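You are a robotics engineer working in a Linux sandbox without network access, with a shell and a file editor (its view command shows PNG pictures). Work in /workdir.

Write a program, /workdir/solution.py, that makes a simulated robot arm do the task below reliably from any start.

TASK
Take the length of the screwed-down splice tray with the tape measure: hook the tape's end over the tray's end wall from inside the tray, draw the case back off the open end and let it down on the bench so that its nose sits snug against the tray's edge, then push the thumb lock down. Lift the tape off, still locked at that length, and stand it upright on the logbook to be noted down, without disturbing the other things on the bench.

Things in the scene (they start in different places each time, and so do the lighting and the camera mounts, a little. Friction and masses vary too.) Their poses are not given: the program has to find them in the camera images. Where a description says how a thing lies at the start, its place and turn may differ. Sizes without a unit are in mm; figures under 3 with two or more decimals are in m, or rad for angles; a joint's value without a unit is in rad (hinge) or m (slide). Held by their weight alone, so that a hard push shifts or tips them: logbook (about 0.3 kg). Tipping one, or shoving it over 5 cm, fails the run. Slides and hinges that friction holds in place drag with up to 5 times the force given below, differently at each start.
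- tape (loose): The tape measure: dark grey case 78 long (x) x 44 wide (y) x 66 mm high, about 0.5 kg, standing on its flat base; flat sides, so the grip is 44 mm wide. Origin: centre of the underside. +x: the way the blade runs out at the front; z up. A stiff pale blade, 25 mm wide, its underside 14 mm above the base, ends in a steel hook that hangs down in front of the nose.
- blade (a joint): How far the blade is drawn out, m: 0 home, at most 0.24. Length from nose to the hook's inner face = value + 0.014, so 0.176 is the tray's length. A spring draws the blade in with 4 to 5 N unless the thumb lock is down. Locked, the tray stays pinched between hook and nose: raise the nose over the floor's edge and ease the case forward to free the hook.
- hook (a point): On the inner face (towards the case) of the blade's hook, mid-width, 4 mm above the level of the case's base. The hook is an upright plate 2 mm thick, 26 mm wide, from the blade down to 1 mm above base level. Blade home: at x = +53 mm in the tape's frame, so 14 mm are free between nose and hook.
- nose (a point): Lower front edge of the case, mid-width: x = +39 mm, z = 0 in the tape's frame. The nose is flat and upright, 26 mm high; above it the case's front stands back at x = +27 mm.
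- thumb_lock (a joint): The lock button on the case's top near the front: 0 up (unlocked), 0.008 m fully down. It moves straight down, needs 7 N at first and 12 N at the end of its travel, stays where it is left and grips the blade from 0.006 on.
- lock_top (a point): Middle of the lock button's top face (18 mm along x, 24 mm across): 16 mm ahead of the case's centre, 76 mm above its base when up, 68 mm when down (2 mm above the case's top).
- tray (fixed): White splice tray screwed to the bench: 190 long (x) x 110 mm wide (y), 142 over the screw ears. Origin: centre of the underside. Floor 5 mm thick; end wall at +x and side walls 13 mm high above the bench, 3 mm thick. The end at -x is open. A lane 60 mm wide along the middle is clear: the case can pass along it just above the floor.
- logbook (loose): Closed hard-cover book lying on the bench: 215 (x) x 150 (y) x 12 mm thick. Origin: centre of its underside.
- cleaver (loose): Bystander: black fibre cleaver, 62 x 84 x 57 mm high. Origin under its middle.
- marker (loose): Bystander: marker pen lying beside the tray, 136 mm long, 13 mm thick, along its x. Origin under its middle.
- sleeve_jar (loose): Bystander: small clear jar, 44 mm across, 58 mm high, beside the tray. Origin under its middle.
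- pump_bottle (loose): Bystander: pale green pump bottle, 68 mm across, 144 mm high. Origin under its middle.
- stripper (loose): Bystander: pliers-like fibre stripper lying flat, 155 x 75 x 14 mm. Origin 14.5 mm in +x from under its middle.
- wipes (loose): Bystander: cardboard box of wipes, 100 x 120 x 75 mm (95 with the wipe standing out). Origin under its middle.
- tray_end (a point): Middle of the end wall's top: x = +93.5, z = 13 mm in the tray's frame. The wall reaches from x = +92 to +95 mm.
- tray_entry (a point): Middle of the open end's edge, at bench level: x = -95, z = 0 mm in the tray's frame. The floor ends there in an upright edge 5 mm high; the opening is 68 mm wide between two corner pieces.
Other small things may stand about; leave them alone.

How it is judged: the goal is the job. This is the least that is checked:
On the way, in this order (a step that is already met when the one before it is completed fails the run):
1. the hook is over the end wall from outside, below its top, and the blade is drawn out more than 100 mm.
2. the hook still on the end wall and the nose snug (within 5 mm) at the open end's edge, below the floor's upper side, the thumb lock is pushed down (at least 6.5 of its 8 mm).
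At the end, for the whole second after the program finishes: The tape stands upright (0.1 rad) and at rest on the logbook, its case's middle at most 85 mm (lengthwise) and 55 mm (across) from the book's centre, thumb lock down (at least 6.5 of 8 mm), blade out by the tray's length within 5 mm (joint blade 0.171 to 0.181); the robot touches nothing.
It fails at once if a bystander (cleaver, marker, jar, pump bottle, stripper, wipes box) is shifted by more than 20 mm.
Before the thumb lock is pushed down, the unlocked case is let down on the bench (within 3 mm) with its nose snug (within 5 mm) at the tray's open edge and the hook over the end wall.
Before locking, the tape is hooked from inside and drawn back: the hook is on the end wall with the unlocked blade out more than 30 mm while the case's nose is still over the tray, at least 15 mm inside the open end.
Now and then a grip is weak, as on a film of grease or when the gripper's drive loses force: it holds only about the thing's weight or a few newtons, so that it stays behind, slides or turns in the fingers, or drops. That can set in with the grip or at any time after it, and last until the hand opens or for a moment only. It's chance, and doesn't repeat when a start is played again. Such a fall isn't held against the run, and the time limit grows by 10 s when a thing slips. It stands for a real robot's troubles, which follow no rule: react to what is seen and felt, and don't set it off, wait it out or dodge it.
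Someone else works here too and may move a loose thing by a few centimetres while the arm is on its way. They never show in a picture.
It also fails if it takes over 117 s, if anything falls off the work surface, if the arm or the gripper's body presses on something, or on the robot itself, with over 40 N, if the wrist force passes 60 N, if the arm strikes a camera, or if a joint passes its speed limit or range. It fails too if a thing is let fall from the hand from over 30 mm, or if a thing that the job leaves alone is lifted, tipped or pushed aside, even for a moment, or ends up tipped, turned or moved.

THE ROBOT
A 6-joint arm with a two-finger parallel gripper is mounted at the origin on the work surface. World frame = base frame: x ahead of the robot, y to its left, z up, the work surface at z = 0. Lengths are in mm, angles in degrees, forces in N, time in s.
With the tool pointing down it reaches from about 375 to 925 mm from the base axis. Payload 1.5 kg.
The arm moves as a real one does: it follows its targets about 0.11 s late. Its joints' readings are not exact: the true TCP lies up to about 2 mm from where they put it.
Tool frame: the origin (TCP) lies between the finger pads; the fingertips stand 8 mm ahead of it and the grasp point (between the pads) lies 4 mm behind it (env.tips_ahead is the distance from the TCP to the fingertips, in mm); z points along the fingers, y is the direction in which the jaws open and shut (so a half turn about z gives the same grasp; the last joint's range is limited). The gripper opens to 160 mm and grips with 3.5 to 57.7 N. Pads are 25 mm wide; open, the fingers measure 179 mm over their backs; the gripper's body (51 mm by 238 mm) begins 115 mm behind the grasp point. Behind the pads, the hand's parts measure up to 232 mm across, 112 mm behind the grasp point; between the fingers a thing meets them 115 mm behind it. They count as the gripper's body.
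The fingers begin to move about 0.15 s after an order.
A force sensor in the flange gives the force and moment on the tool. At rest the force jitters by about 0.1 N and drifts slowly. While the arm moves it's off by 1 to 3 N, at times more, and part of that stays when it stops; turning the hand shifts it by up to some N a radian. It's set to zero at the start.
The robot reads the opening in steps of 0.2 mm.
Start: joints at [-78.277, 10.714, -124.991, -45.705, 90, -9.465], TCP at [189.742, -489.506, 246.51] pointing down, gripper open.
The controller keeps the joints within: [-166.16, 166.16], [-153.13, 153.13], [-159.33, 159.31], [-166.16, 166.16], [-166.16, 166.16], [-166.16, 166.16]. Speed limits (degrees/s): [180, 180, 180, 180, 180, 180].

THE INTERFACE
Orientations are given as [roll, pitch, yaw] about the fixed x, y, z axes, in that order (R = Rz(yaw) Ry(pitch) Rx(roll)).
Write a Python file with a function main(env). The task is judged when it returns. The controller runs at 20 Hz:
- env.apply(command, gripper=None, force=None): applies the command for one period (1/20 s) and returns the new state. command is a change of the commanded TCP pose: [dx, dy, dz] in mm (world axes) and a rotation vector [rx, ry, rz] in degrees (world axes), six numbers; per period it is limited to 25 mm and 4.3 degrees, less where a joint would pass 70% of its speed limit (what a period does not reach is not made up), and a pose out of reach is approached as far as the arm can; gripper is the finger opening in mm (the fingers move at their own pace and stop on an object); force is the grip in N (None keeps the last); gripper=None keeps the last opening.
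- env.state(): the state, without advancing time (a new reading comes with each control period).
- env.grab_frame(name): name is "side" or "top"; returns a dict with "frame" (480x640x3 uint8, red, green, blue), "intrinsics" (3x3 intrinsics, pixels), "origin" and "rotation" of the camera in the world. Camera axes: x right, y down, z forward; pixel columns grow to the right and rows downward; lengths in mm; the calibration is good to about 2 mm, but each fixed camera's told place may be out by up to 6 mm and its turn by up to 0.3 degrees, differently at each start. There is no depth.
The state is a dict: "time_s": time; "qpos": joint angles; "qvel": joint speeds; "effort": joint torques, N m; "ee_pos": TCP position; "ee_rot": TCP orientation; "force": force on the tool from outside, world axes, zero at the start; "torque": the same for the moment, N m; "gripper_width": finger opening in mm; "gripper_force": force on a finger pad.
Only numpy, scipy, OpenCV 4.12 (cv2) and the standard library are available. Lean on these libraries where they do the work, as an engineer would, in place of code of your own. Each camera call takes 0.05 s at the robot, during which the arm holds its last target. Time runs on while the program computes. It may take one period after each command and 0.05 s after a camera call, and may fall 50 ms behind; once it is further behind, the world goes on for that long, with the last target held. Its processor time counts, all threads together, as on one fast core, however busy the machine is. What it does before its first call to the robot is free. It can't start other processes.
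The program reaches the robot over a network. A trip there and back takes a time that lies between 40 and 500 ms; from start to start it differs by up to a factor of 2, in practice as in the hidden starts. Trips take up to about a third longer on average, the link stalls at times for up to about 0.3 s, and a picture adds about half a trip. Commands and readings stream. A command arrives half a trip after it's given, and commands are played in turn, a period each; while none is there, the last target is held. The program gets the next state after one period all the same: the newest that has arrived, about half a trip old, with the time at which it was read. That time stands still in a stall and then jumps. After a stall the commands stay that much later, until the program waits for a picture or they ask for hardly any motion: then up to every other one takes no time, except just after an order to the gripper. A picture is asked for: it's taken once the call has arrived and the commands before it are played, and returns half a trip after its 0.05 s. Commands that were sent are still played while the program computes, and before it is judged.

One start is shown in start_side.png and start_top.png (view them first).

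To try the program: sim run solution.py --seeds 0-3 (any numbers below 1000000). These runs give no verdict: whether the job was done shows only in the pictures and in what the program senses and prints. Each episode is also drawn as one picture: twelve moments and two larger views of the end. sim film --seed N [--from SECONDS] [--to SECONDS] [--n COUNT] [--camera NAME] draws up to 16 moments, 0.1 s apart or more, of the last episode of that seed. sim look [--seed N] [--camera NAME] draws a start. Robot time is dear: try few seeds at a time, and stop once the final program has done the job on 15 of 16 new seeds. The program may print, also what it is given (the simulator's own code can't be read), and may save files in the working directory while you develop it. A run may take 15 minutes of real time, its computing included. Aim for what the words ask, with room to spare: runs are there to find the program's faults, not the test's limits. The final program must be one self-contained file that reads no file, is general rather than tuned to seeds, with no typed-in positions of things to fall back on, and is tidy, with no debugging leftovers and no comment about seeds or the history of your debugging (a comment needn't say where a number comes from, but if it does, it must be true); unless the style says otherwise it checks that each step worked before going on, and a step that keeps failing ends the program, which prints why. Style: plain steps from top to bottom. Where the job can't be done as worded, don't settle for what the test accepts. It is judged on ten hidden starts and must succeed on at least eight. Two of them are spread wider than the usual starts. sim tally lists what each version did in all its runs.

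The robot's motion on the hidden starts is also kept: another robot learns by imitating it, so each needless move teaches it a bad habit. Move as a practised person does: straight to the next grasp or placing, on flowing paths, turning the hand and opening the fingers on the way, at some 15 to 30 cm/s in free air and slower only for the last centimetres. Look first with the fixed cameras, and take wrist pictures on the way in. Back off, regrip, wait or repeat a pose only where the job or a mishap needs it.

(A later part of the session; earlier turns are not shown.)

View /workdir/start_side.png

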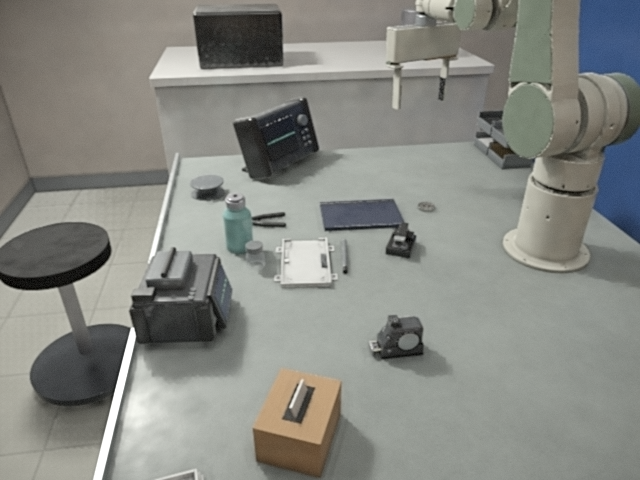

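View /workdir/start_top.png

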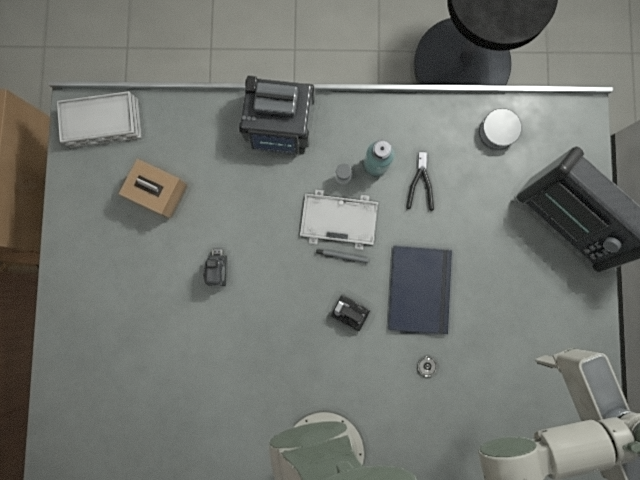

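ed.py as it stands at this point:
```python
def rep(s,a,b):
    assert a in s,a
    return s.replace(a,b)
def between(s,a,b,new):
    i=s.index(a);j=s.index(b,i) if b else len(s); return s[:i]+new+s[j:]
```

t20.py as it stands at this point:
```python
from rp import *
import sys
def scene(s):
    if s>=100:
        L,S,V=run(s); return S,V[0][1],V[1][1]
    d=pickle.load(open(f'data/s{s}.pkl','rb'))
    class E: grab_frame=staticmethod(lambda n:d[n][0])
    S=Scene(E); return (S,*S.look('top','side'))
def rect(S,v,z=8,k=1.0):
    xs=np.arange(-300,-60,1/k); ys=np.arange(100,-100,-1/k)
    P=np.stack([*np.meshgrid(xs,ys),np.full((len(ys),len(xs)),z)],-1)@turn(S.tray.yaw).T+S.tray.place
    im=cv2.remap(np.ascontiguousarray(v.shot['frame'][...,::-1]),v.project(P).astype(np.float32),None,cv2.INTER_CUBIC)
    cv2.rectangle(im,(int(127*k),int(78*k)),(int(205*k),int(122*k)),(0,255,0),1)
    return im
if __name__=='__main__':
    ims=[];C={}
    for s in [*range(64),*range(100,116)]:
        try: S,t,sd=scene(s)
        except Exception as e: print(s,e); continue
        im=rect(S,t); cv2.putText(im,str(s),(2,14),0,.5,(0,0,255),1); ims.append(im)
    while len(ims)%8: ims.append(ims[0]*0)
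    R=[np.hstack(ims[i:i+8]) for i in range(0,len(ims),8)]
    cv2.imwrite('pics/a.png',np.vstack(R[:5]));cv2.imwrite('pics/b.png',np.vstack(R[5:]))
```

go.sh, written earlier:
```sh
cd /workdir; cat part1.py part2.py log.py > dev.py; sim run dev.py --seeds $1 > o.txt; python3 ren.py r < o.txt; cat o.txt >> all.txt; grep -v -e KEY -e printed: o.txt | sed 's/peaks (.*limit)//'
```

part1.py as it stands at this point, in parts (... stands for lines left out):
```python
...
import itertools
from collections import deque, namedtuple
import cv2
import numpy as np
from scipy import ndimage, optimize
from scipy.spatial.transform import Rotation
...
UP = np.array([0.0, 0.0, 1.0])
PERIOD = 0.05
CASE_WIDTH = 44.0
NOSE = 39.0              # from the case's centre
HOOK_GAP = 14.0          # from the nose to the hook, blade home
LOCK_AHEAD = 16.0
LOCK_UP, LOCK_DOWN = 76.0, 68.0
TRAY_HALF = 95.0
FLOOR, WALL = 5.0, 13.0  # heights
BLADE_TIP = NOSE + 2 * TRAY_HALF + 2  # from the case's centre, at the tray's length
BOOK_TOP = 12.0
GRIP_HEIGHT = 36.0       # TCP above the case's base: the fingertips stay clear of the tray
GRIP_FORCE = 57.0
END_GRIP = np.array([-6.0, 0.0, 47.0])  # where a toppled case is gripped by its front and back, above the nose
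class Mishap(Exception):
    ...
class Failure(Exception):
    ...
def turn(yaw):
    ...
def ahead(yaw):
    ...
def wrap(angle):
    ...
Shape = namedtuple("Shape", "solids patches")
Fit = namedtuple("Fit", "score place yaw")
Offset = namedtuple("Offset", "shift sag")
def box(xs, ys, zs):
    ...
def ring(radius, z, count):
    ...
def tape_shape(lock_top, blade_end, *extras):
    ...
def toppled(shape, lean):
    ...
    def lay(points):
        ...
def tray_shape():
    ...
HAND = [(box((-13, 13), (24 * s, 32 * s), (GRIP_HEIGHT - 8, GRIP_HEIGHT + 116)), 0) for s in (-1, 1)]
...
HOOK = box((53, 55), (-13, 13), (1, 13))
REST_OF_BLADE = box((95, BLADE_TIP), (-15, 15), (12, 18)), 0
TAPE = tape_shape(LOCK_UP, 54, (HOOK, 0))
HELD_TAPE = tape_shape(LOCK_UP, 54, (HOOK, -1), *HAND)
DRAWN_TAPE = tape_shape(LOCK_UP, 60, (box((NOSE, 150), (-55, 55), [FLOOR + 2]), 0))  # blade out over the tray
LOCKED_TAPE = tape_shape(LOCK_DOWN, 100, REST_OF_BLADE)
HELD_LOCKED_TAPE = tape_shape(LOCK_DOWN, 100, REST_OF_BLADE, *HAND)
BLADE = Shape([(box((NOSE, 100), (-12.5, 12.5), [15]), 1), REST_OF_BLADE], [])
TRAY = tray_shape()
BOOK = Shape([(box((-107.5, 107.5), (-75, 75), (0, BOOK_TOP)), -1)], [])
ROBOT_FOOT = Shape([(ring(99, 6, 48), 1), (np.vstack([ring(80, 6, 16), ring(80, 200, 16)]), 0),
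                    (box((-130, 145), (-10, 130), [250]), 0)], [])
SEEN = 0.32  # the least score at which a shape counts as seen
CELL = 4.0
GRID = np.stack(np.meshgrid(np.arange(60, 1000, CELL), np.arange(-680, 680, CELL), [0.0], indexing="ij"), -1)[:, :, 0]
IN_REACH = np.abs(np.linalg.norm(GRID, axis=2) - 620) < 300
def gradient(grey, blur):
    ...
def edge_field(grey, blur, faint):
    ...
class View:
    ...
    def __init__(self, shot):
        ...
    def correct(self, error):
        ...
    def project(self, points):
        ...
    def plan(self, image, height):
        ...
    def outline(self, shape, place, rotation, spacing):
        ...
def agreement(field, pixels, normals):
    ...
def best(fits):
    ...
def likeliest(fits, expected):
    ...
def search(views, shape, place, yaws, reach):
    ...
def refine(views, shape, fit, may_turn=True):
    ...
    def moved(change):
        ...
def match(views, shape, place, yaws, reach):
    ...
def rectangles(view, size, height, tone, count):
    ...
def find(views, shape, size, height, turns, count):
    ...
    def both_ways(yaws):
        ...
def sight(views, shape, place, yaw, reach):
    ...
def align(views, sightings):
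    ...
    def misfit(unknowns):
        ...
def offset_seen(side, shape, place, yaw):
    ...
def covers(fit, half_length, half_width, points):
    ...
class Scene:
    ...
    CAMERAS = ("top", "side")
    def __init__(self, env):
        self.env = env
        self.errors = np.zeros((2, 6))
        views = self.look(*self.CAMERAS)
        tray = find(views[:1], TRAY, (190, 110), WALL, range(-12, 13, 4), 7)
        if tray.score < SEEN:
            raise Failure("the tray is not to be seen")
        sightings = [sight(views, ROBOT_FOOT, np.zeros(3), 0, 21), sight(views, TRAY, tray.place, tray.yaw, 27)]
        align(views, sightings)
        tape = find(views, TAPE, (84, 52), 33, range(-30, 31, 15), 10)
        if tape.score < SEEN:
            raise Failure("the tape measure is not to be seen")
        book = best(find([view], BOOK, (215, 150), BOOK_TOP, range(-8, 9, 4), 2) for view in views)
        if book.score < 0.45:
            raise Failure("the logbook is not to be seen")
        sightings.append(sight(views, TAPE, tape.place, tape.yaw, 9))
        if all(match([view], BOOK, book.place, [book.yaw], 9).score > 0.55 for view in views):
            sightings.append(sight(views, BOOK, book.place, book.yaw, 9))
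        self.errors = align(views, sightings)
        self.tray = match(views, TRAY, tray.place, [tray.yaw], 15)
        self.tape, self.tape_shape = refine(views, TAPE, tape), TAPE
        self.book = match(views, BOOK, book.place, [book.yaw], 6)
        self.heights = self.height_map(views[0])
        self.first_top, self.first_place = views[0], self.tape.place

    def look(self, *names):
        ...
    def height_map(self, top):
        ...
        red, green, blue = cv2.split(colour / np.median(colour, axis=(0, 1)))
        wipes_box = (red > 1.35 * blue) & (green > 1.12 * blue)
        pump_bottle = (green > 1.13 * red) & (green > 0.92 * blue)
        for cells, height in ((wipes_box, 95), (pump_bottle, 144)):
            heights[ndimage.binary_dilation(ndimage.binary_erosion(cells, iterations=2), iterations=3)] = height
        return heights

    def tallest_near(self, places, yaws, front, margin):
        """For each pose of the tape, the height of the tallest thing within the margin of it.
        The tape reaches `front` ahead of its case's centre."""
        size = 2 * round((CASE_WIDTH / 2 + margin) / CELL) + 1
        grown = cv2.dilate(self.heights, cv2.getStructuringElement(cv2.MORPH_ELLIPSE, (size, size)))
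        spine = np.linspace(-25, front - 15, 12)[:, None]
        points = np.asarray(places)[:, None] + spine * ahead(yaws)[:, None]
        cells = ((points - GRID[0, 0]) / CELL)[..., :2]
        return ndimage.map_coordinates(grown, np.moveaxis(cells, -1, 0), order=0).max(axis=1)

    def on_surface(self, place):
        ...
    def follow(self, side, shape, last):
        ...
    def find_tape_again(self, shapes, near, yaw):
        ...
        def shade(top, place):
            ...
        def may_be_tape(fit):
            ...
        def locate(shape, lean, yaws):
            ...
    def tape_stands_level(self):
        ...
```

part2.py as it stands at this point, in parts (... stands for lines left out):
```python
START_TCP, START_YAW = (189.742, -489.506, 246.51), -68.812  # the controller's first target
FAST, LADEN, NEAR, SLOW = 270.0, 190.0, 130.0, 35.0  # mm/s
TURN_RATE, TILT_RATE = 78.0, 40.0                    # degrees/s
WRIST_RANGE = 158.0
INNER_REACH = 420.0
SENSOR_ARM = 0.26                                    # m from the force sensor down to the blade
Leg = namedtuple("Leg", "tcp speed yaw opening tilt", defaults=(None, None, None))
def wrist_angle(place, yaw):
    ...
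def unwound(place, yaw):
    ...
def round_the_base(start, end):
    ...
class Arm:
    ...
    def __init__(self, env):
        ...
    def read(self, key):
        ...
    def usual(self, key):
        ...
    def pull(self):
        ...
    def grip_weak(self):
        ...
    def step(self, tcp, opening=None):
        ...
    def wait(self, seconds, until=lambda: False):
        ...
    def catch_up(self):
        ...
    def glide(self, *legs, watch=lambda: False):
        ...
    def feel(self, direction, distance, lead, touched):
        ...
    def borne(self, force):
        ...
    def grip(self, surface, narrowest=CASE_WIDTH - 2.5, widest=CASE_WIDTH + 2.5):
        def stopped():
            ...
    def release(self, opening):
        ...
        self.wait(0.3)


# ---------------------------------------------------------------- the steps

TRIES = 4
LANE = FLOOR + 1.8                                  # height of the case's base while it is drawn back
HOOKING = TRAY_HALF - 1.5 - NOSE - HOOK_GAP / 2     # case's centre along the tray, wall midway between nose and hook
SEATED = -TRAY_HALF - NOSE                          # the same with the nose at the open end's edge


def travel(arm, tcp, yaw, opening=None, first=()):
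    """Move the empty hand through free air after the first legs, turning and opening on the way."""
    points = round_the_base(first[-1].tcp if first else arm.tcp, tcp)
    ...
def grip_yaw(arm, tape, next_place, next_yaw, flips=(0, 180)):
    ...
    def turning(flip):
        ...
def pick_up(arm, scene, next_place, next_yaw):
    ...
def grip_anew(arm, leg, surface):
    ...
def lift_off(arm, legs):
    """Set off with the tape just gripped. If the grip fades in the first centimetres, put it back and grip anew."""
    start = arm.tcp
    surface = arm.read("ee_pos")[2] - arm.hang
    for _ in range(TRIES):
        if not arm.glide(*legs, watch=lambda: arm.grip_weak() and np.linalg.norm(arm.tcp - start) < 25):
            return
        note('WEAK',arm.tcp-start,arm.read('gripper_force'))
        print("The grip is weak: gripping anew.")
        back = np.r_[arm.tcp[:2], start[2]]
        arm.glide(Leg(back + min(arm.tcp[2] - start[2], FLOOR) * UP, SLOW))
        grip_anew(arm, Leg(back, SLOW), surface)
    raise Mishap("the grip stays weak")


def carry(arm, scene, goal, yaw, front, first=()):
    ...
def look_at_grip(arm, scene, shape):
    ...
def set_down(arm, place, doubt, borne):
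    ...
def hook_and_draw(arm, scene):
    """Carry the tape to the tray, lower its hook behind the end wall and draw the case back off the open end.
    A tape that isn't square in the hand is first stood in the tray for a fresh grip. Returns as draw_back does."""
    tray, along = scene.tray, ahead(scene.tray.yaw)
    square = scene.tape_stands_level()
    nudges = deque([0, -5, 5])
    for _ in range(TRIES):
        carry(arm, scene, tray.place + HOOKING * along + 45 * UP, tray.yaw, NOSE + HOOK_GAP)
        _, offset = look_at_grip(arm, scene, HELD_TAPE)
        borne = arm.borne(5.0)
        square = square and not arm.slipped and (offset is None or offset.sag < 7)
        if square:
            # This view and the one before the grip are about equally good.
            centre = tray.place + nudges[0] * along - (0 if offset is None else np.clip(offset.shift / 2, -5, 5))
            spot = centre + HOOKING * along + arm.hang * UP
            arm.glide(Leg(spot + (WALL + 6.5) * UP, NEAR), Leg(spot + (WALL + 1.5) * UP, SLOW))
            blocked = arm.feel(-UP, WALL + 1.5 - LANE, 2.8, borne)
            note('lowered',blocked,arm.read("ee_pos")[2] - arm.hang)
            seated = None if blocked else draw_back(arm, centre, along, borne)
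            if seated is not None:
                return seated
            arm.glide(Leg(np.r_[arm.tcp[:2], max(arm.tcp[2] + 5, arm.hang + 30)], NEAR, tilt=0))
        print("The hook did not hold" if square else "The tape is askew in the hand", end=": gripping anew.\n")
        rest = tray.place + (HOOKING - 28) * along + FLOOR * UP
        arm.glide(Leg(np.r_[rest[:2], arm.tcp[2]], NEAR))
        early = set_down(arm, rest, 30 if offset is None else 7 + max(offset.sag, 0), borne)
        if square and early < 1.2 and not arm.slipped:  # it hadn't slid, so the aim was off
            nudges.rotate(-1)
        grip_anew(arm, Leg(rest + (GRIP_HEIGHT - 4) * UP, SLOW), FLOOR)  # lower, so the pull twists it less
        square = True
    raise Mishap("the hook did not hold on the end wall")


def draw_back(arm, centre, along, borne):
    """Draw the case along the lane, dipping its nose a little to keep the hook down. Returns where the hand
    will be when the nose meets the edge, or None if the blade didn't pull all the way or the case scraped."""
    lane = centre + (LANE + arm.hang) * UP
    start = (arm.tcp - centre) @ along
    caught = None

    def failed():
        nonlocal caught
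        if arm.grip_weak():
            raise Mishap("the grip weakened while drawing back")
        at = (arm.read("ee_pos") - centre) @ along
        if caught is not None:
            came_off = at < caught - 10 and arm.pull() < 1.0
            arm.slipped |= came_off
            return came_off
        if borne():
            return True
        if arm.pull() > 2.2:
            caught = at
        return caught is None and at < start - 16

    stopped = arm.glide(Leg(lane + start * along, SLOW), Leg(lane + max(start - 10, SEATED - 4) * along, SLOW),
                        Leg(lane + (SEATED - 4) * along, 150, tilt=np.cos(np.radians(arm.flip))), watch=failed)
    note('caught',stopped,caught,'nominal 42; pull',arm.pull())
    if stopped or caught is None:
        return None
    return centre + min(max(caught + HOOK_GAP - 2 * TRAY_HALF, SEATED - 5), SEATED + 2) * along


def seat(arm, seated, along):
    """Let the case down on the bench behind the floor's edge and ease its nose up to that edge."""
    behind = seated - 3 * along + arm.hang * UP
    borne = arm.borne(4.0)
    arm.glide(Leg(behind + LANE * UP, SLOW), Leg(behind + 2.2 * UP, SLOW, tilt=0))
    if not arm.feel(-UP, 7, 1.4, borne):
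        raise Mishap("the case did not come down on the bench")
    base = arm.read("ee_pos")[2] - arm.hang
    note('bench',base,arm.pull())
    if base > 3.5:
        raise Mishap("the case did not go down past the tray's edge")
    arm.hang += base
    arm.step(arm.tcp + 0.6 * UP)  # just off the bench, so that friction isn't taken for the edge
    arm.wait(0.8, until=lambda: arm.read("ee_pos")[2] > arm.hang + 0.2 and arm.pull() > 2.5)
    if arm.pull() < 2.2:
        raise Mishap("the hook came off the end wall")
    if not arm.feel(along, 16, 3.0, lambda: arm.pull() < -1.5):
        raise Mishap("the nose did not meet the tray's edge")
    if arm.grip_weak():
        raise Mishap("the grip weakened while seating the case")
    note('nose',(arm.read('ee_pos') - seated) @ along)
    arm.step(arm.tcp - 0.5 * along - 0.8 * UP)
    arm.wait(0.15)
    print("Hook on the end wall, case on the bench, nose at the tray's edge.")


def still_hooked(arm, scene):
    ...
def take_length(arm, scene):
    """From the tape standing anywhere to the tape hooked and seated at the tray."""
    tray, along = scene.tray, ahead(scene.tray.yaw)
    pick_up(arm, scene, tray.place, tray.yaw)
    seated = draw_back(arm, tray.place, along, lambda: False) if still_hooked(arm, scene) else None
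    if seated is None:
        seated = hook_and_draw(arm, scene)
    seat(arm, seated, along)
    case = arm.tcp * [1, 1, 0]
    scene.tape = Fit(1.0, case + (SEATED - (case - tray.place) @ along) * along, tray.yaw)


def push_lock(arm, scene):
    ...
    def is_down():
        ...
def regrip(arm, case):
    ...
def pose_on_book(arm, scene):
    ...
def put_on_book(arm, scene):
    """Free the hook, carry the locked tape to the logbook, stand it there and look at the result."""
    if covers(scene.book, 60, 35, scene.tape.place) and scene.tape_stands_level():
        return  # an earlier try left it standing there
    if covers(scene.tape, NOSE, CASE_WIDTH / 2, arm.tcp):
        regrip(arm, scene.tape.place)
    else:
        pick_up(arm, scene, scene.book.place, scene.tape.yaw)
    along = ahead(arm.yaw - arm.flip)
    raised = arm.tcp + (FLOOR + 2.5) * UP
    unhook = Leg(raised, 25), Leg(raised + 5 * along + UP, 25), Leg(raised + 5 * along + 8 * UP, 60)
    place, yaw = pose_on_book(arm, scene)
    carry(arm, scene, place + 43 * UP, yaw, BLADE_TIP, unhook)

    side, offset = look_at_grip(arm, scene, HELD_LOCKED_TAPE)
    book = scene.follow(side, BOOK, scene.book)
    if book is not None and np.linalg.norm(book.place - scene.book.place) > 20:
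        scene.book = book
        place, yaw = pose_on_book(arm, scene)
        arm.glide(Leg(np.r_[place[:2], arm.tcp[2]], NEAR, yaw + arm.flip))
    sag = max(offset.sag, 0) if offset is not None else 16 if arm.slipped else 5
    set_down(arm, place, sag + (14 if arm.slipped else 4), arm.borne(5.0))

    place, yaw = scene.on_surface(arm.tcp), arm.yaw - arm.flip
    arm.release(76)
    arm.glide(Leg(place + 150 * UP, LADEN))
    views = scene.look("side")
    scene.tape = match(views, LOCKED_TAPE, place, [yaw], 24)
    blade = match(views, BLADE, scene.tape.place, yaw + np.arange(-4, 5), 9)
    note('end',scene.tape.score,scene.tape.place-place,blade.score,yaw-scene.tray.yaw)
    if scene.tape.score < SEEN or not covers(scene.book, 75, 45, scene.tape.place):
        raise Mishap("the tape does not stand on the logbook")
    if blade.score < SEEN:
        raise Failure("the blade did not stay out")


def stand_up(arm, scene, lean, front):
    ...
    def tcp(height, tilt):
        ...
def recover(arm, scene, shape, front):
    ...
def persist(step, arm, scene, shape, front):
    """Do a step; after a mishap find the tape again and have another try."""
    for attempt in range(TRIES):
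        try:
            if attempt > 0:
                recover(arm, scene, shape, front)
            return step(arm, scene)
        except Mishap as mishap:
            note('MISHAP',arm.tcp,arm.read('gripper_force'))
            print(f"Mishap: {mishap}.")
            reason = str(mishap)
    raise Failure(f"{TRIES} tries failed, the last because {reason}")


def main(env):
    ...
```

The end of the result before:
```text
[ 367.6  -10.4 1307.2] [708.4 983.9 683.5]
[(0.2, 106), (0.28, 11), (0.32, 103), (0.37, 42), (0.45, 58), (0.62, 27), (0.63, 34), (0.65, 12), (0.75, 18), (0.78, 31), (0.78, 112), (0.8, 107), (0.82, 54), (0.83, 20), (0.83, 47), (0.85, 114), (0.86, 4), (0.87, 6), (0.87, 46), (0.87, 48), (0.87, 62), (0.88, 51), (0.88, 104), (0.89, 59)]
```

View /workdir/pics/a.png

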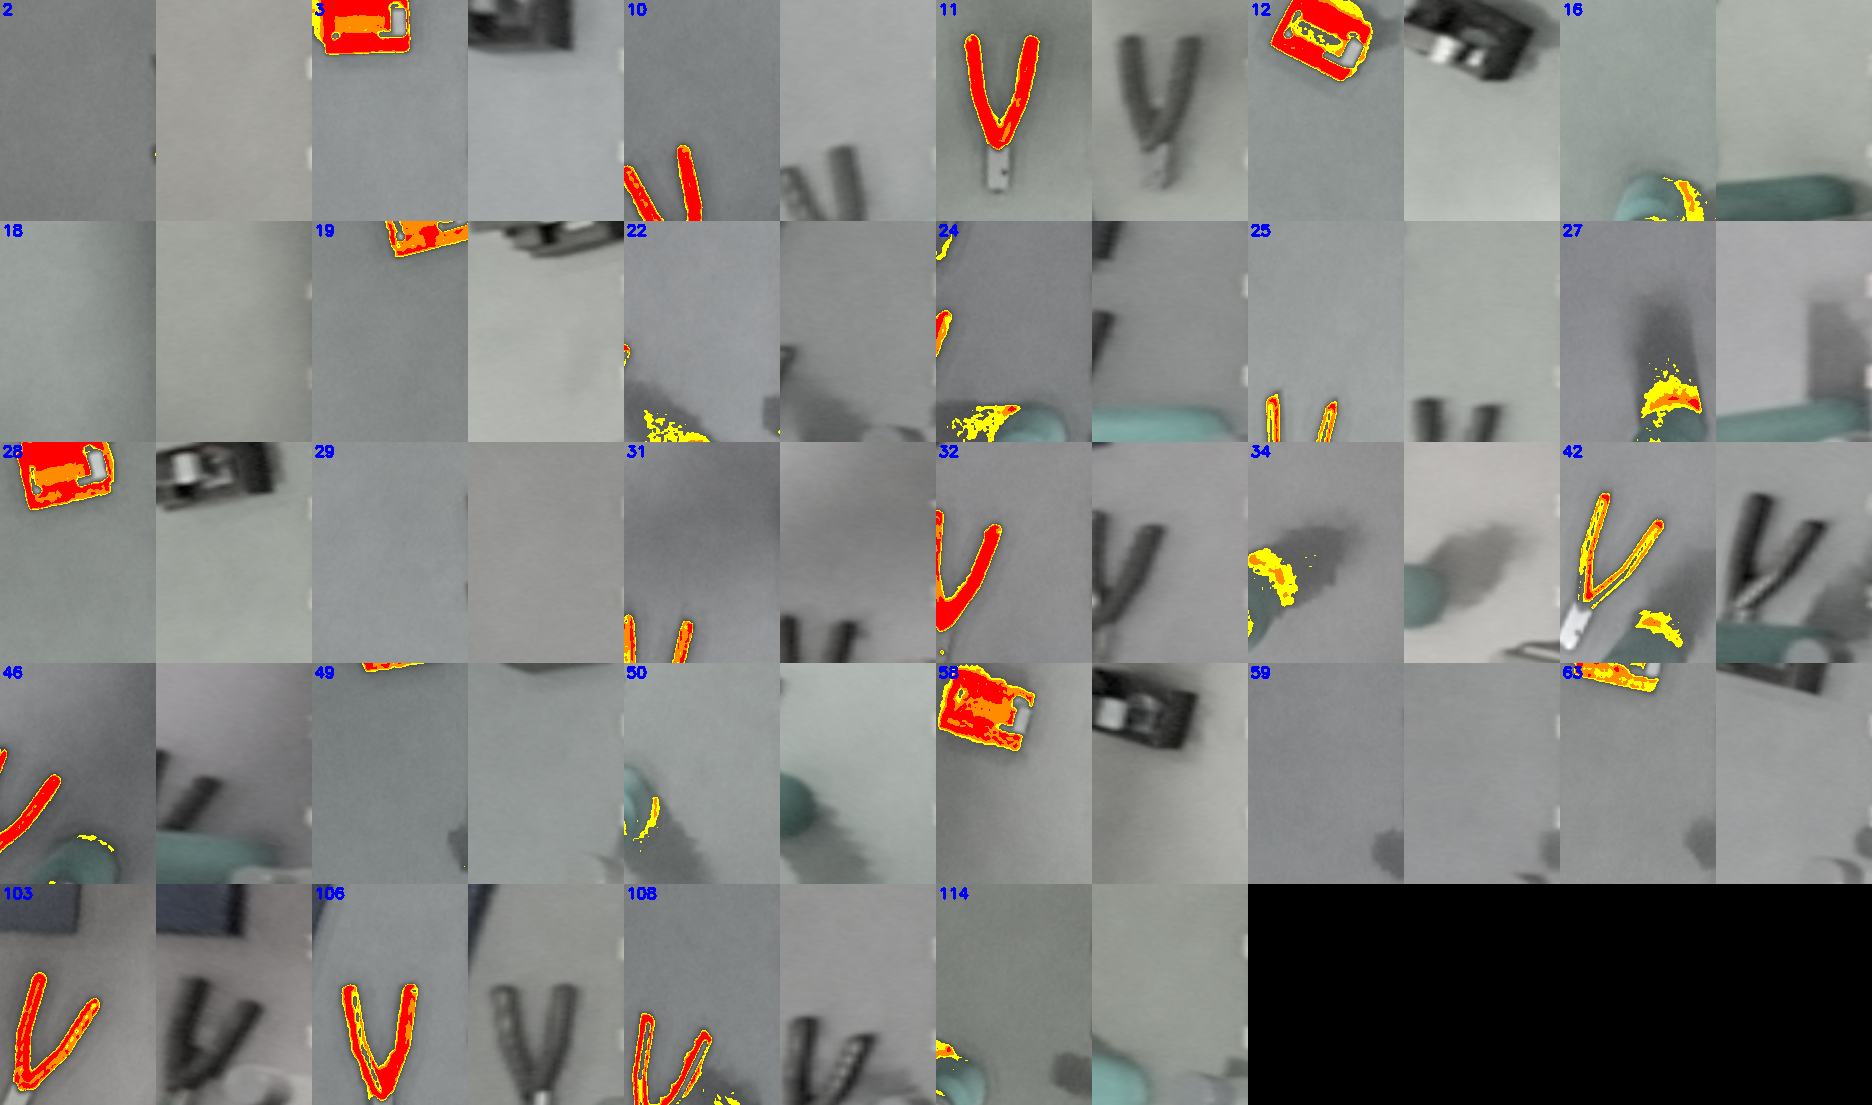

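```bash
cd /workdir; cp part1.py p1_v15.bak; cp part2.py p2_v15.bak; cat > e30.py <<'E'
from ed import *
s=open('part1.py').read()
s=rep(s,"""        self.heights = self.height_map(views[0])
""","""        self.heights = self.height_map(views[0])
        self.sidestep = self.free_seat(views[0])
""")
s=rep(s,"""    def tallest_near(self""",'''    def free_seat(self, top):
        """How far to the left of the open end's middle the case must stand to be clear of the things lying there."""
        local = np.stack(np.meshgrid(np.arange(-260, -108), np.arange(-110, 111), [7.0]), -1)[:, :, 0]
        points = self.tray.place + local @ turn(self.tray.yaw).T
        grey = cv2.remap(top.grey, top.project(points).astype(np.float32), None, cv2.INTER_LINEAR)
        bench = ~covers(self.book, 116, 83, points) & ~covers(self.tape, 72, 55, points)
        shade = grey / np.percentile(grey[bench], 60)
        x, y, _ = local[bench & (shade < 0.63) & (gradient(shade, 1.0)[2] > 0.06)].T  # shadows are paler and softer
        for sidestep in sorted(range(-40, 41), key=abs):
            margin = np.interp(abs(sidestep), (25, 40), (4, 0))
            if not np.any((x > -TRAY_HALF - 2 * (NOSE + margin)) & (np.abs(y - sidestep) < CASE_WIDTH / 2 + margin)):
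                return sidestep
        raise Failure("there is no room for the case at the tray's open end without pushing something aside")

    def tallest_near(self''')
open('part1.py','w').write(s)
s=open('part2.py').read()
s=rep(s,"draw_back(arm, centre, along, borne)\n            if","draw_back(arm, scene, centre, borne)\n            if")
s=rep(s,'''def draw_back(arm, centre, along, borne):
''','''def lane_legs(arm, scene, centre):
    """The way from the hooked case's place to just behind its seat, the nose dipped to keep the hook down.
    For a seat off the middle it rises over the tray's corner piece."""
    rotation = turn(scene.tray.yaw)
    start = (arm.tcp - centre) @ rotation[:, 0]

    def leg(x, y, height, speed, dipped):
        dip = np.degrees(np.arcsin((height - HOOK_LEVEL) / (TRAY_HALF - x))) if dipped else 0.0
        return Leg(centre + rotation @ [x, y, height + arm.hang], speed, tilt=dip * np.cos(np.radians(arm.flip)))

    legs = [leg(start, 0, LANE, SLOW, False), leg(max(start - 10, SEATED - 4), 0, LANE, SLOW, False)]
    if not scene.sidestep:
        return legs + [leg(SEATED - 4, 0, LANE, 150, True)]
    corners = (-55, 0, NEAR), (-100, scene.sidestep, 70), (SEATED - 4, scene.sidestep, 70)
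    return legs + [leg(x, y, WALL + 8, speed, True) for x, y, speed in corners]


def draw_back(arm, scene, centre, borne):
''')
s=rep(s,'''    """Draw the case along the lane, dipping its nose a little to keep the hook down. Returns where the hand
    will be when the nose meets the edge, or None if the blade didn't pull all the way or the case scraped."""
    lane = centre + (LANE + arm.hang) * UP
''','''    """Draw the case off the open end. Returns where the hand will be when the nose meets the edge,
    or None if the blade didn't pull all the way or the case scraped."""
    along, left, _ = turn(scene.tray.yaw).T
''')
s=rep(s,'''    stopped = arm.glide(Leg(lane + start * along, SLOW), Leg(lane + max(start - 10, SEATED - 4) * along, SLOW),
                        Leg(lane + (SEATED - 4) * along, 150, tilt=np.cos(np.radians(arm.flip))), watch=failed)
''','''    stopped = arm.glide(*lane_legs(arm, scene, centre), watch=failed)
''')
s=rep(s,"    return centre + min(max(caught + HOOK_GAP - 2 * TRAY_HALF, SEATED - 5), SEATED + 2) * along",
"    return centre + np.clip(caught + HOOK_GAP - 2 * TRAY_HALF, SEATED - 5, SEATED + 2) * along + scene.sidestep * left")
s=rep(s,"arm.glide(Leg(behind + LANE * UP, SLOW), ","arm.glide(Leg(np.r_[behind[:2], arm.tcp[2]], SLOW), ")
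s=rep(s,"draw_back(arm, tray.place, along, lambda","draw_back(arm, scene, tray.place, lambda")
s=rep(s,"HOOKING = TRAY","HOOK_LEVEL = 2.8                                    # height of that base's plane at the hook, nose dipped\nHOOKING = TRAY")
s=rep(s,"    raised = arm.tcp + (FLOOR + 2.5) * UP\n","    raised = arm.tcp + ((WALL if scene.sidestep else FLOOR) + 2.5) * UP\n")
open('part2.py','w').write(s)
E
python3 e30.py; cat > t23.py <<'E'
from t20 import *
for s in [*range(64),*range(100,116)]:
    try: k=scene(s)[0].sidestep
    except Exception as e: k=repr(e)
    if k: print(s,k)
E
python3 t23.py
```

```text
11 -33
42 -31
58 -2
103 22
106 34
```

```bash
cd /workdir; cat > e31.py <<'E'
from ed import *
s=open('part1.py').read()
s=rep(s,"""        grey = cv2.remap(top.grey, top.project(points).astype(np.float32), None, cv2.INTER_LINEAR)
""","""        colour = cv2.remap(top.shot["frame"], top.project(points).astype(np.float32), None, cv2.INTER_LINEAR)
""")
s=rep(s,"""        shade = grey / np.percentile(grey[bench], 60)
        x, y, _ = local[bench & (shade < 0.63) & (gradient(shade, 1.0)[2] > 0.06)].T  # shadows are paler and softer
""","""        red, green, _ = cv2.split(colour / np.percentile(colour[bench], 60, axis=0))
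        dark_thing = (green < 0.63) & (gradient(green, 1.0)[2] > 0.06)  # shadows are paler and softer
        pump_bottle = ndimage.binary_opening(green > 1.2 * red, iterations=6)
        x, y, _ = local[bench & (dark_thing | pump_bottle)].T
""")
open('part1.py','w').write(s)
E
python3 e31.py; python3 t23.py; bash go.sh 103,42,213; sim tally | tail -8
```

```text
11 -33
42 -31
58 -2
103 22
106 34
seed 103: ran (35.07 s, 0.86 s of it while the program computed)
  : {'wrist_N': 27.35, 'joint_speed': 0.52}; upsets: ['tape was moved 18 mm at 4.5 s']
      5.1 follow 0.74 [ -0.1 -18.    0. ] -0.65
      7.6 grip 43.56 56.85 [1.2 0.1 0.7]
     10.8 slipped False
     10.8 sag 0.53 [8.8 2.2 0. ] 4.44
     13.4 lowered False 8.92
     16.0 caught False 43.53 nominal 42; pull 6.24
     18.1 bench 0.33 6.56
     20.4 nose -0.11
    Hook on the end wall, case on the bench, nose at the tray's edge.
    Thumb lock pushed down 7.9 mm.
     23.7 lock 84.10 76.18 13.84
     26.0 grip 43.56 56.96 [ 0.4 -0.3  0.6]
     28.9 slipped False
     28.9 sag 0.71 [ 2.6 -1.8  0. ] 1.42
     28.9 follow 0.50 [-1.2  0.2  0. ] -0.21
     31.9 set down 5.42 -0.02
     33.1 end 0.50 [2.6 2.5 0. ] 0.76 0.00
    Done: the tape stands on the logbook, locked at the tray's length.
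seed 42: ran (37.23 s, 0.97 s of it while the program computed)
  : {'wrist_N': 33.71, 'joint_speed': 0.44}
      3.7 follow 0.62 [0.4 1.4 0. ] 0.17
      6.2 grip 43.56 56.96 [ 0.8 -0.2  0.6]
      9.3 slipped False
      9.3 sag 0.45 [4.5 3.9 0. ] 2.29
     11.9 lowered False 9.03
     14.5 caught False 45.02 nominal 42; pull 6.33
     16.8 bench 0.19 5.96
     19.1 nose 1.24
    Hook on the end wall, case on the bench, nose at the tray's edge.
    Thumb lock pushed down 7.3 mm.
     23.5 lock 84.26 76.99 26.72
     25.8 grip 43.56 57.00 [ 0.3 -0.6  0.7]
     31.2 slipped False
     31.2 sag 0.56 [0.6 0.5 0. ] 0.43
     31.2 follow 0.68 [0.4 0.  0. ] -0.05
     34.1 set down 4.43 -0.06
     35.3 end 0.46 [3.  1.6 0. ] 0.79 -360.00
    Done: the tape stands on the logbook, locked at the tray's length.
seed 213: ran (42.0 s, 2.12 s of it while the program computed)
  : {'wrist_N': 24.04, 'joint_speed': 0.48}
      5.1 follow 0.59 [ 0.2 -0.4  0. ] 0.05
      7.5 grip 43.56 56.98 [ 0.6 -0.8  0.4]
      9.5 slipped False
      9.5 sag 0.49 [7.7 7.1 0. ] 5.16
     11.9 lowered False 8.97
     13.7 caught False 40.17 nominal 42; pull 6.11
     15.5 bench 0.08 6.10
     17.6 nose 0.55
    Hook on the end wall, case on the bench, nose at the tray's edge.
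    Thumb lock pushed down 7.9 mm.
     20.8 lock 84.14 76.19 13.29
     23.0 grip 43.56 56.99 [ 0.3 -0.4  0.6]
     24.4 MISHAP [579.4 -97.8 109.1] 0.00
    Mishap: the tape slipped out of the fingers.
     26.6 found again (0, 0.61, array([614.3, -66.7,   0. ]), 86) (0, 0.64, array([614.1, -66.6,   0. ]), 87)
     30.2 follow 0.71 [-0.6 -0.   0. ] -0.86
     32.6 grip 43.76 56.44 [2.  0.  1.4]
     36.1 slipped False
     36.1 sag 0.62 [-6.3  2.2  0. ] -2.09
     36.1 follow 0.60 [0.7 0.1 0. ] -0.19
     38.8 set down 4 -0.37
     40.1 end 0.48 [-3.8  0.5  0. ] 0.79 -29.01
    Done: the tape stands on the logbook, locked at the tray's length.
seed 42 drawn, picture: /workdir/pics/film_129_42.png
seed 103 drawn, picture: /workdir/pics/film_129_103.png
seed 213 drawn, picture: /workdir/pics/film_129_213.png
3 run
version 9, dev.py: 8 runs, on seeds 11,13,21,23,27,30,34,37; peak wrist force 24 N, highest fall 0 mm, largest shift of a thing to be left alone 20 mm
version 10, dev.py: 8 runs, on seeds 21,30,100-105; peak wrist force 54 N, highest fall 1 mm, largest shift of a thing to be left alone 22 mm
version 11, dev.py: 8 runs, on seeds 101,105-111; peak wrist force 33 N, highest fall 0 mm, largest shift of a thing to be left alone 29 mm
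version 12, dev.py: 4 runs, on seeds 112-115; peak wrist force 28 N, highest fall 0 mm, largest shift of a thing to be left alone 0 mm
version 13, dev.py: 1 runs, on seeds 112; peak wrist force 33 N, highest fall 1 mm, largest shift of a thing to be left alone 0 mm
version 14, dev.py: 1 runs, on seeds 112; peak wrist force 22 N, highest fall 0 mm, largest shift of a thing to be left alone 0 mm
version 15, solution.py as it stands: 16 runs, on seeds 200-215; peak wrist force 34 N, highest fall 1 mm, largest shift of a thing to be left alone 0 mm
version 16, dev.py: 3 runs, on seeds 42,103,213; peak wrist force 34 N, highest fall 0 mm, largest shift of a thing to be left alone 0 mm
```

```bash
cd /workdir; cat > e32.py <<'E'
from ed import *
s=open('part2.py').read()
s=rep(s,"""    for _ in range(TRIES):
        carry(arm, scene, tray.place + HOOKING""","""    for attempt in range(TRIES):
        carry(arm, scene, tray.place + HOOKING""")
s=rep(s,"""        square = square and not arm.slipped and (offset is None or offset.sag < 7)
        if square:
            # This view and the one before the grip are about equally good.
            centre = tray.place + nudges[0] * along - (0 if offset is None else np.clip(offset.shift / 2, -5, 5))
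""","""        sagging = attempt == 0 and offset is not None and offset.sag > 7  # later grips are taken on the tray's floor
        square = square and not arm.slipped and not sagging
        if square:
            shift = 0 if offset is None else np.clip(offset.shift, -18, 18)
            shift -= np.clip(shift / 2, -4, 4)  # a small offset is as likely to be the camera's error
            centre = tray.place + nudges[0] * along - shift
""")
open('part2.py','w').write(s)
E
python3 e32.py; bash go.sh 11,58,106; sim tally | tail -1
```

View /workdir/pics/film_129_42.png

```text
seed 11: ran (35.84 s, 0.91 s of it while the program computed)
  : {'wrist_N': 22.29, 'joint_speed': 0.53}
      5.2 follow 0.72 [0.4 0.1 0. ] 0.70
      7.7 grip 43.56 56.99 [1.  0.1 0.6]
     10.4 slipped False
     10.4 sag 0.49 [2.1 6.  0. ] 2.10
     13.0 lowered False 8.98
     15.6 caught False 44.63 nominal 42; pull 6.59
     17.9 bench 0.17 5.38
     20.1 nose 0.47
    Hook on the end wall, case on the bench, nose at the tray's edge.
    Thumb lock pushed down 7.8 mm.
     23.4 lock 84.20 76.36 15.50
     25.8 grip 43.56 56.99 [ 0.2 -0.3  0.6]
     29.7 slipped False
     29.7 sag 0.50 [1.7 3.  0. ] 1.64
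     29.7 follow 0.66 [-0.3  1.5  0. ] 0.46
     32.7 set down 5.64 0.08
     33.9 end 0.67 [1.1 3.3 0. ] 0.77 -50.00
    Done: the tape stands on the logbook, locked at the tray's length.
seed 58: ran (32.87 s, 0.88 s of it while the program computed)
  : {'wrist_N': 25.0, 'joint_speed': 0.31}; upsets: ['tape was moved 17 mm at 4.8 s']
      5.5 follow 0.69 [-10.5 -12.3   0. ] 0.00
      7.8 grip 43.56 56.99 [0.3 0.1 0.4]
      9.6 slipped False
      9.6 sag 0.51 [1.5 1.1 0. ] 1.26
     11.8 lowered False 8.66
     14.3 caught False 41.64 nominal 42; pull 5.85
     16.3 bench -0.07 4.57
     18.1 nose 0.59
    Hook on the end wall, case on the bench, nose at the tray's edge.
    Thumb lock pushed down 7.7 mm.
     21.1 lock 84.07 76.36 16.35
     23.2 grip 43.56 56.96 [ 0.4 -0.2  0.4]
     26.9 slipped False
     26.9 sag 0.69 [1.1 2.9 0. ] 1.01
     26.9 follow 0.69 [-0.4  1.1  0. ] 0.56
     29.8 set down 5.01 -0.19
     31.1 end 0.56 [-1.3  4.3  0. ] 0.80 -20.00
    Done: the tape stands on the logbook, locked at the tray's length.
seed 106: ran (37.93 s, 0.9 s of it while the program computed)
  : {'wrist_N': 26.55, 'joint_speed': 0.36}
      5.2 follow 0.69 [0.2 0.3 0. ] 0.12
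      8.0 grip 43.56 56.89 [0.9 0.2 0.7]
      8.1 WEAK [0.  0.  1.2] 44.82
    The grip is weak: gripping anew.
      9.8 grip 43.56 57.00 [-0.6  0.  -0.1]
     11.6 slipped False
     11.6 sag 0.45 [3.9 1.3 0. ] 2.68
     14.3 lowered False 9.08
     17.0 caught False 43.07 nominal 42; pull 6.06
     19.3 bench 0.10 6.19
     21.3 nose 0.01
    Hook on the end wall, case on the bench, nose at the tray's edge.
    Thumb lock pushed down 7.8 mm.
     24.8 lock 84.15 76.37 17.66
     27.1 grip 43.56 56.99 [ 0.4 -0.3  0.6]
     27.2 WEAK [0.  0.  0.3] 42.71
    The grip is weak: gripping anew.
     29.0 grip 43.56 56.96 [-0.   0.4  0.2]
     31.9 slipped False
     31.9 sag 0.55 [2.  2.5 0. ] -0.39
     31.9 follow 0.69 [ 0.4 -1.9  0. ] -0.04
     34.7 set down 4 0.00
     36.0 end 0.61 [-1.  -3.4  0. ] 0.76 -310.00
    Done: the tape stands on the logbook, locked at the tray's length.
seed 11 drawn, picture: /workdir/pics/film_132_11.png
seed 58 drawn, picture: /workdir/pics/film_132_58.png
seed 106 drawn, picture: /workdir/pics/film_132_106.png
3 run
version 17, dev.py: 3 runs, on seeds 11,58,106; peak wrist force 27 N, highest fall 0 mm, largest shift of a thing to be left alone 0 mm
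```

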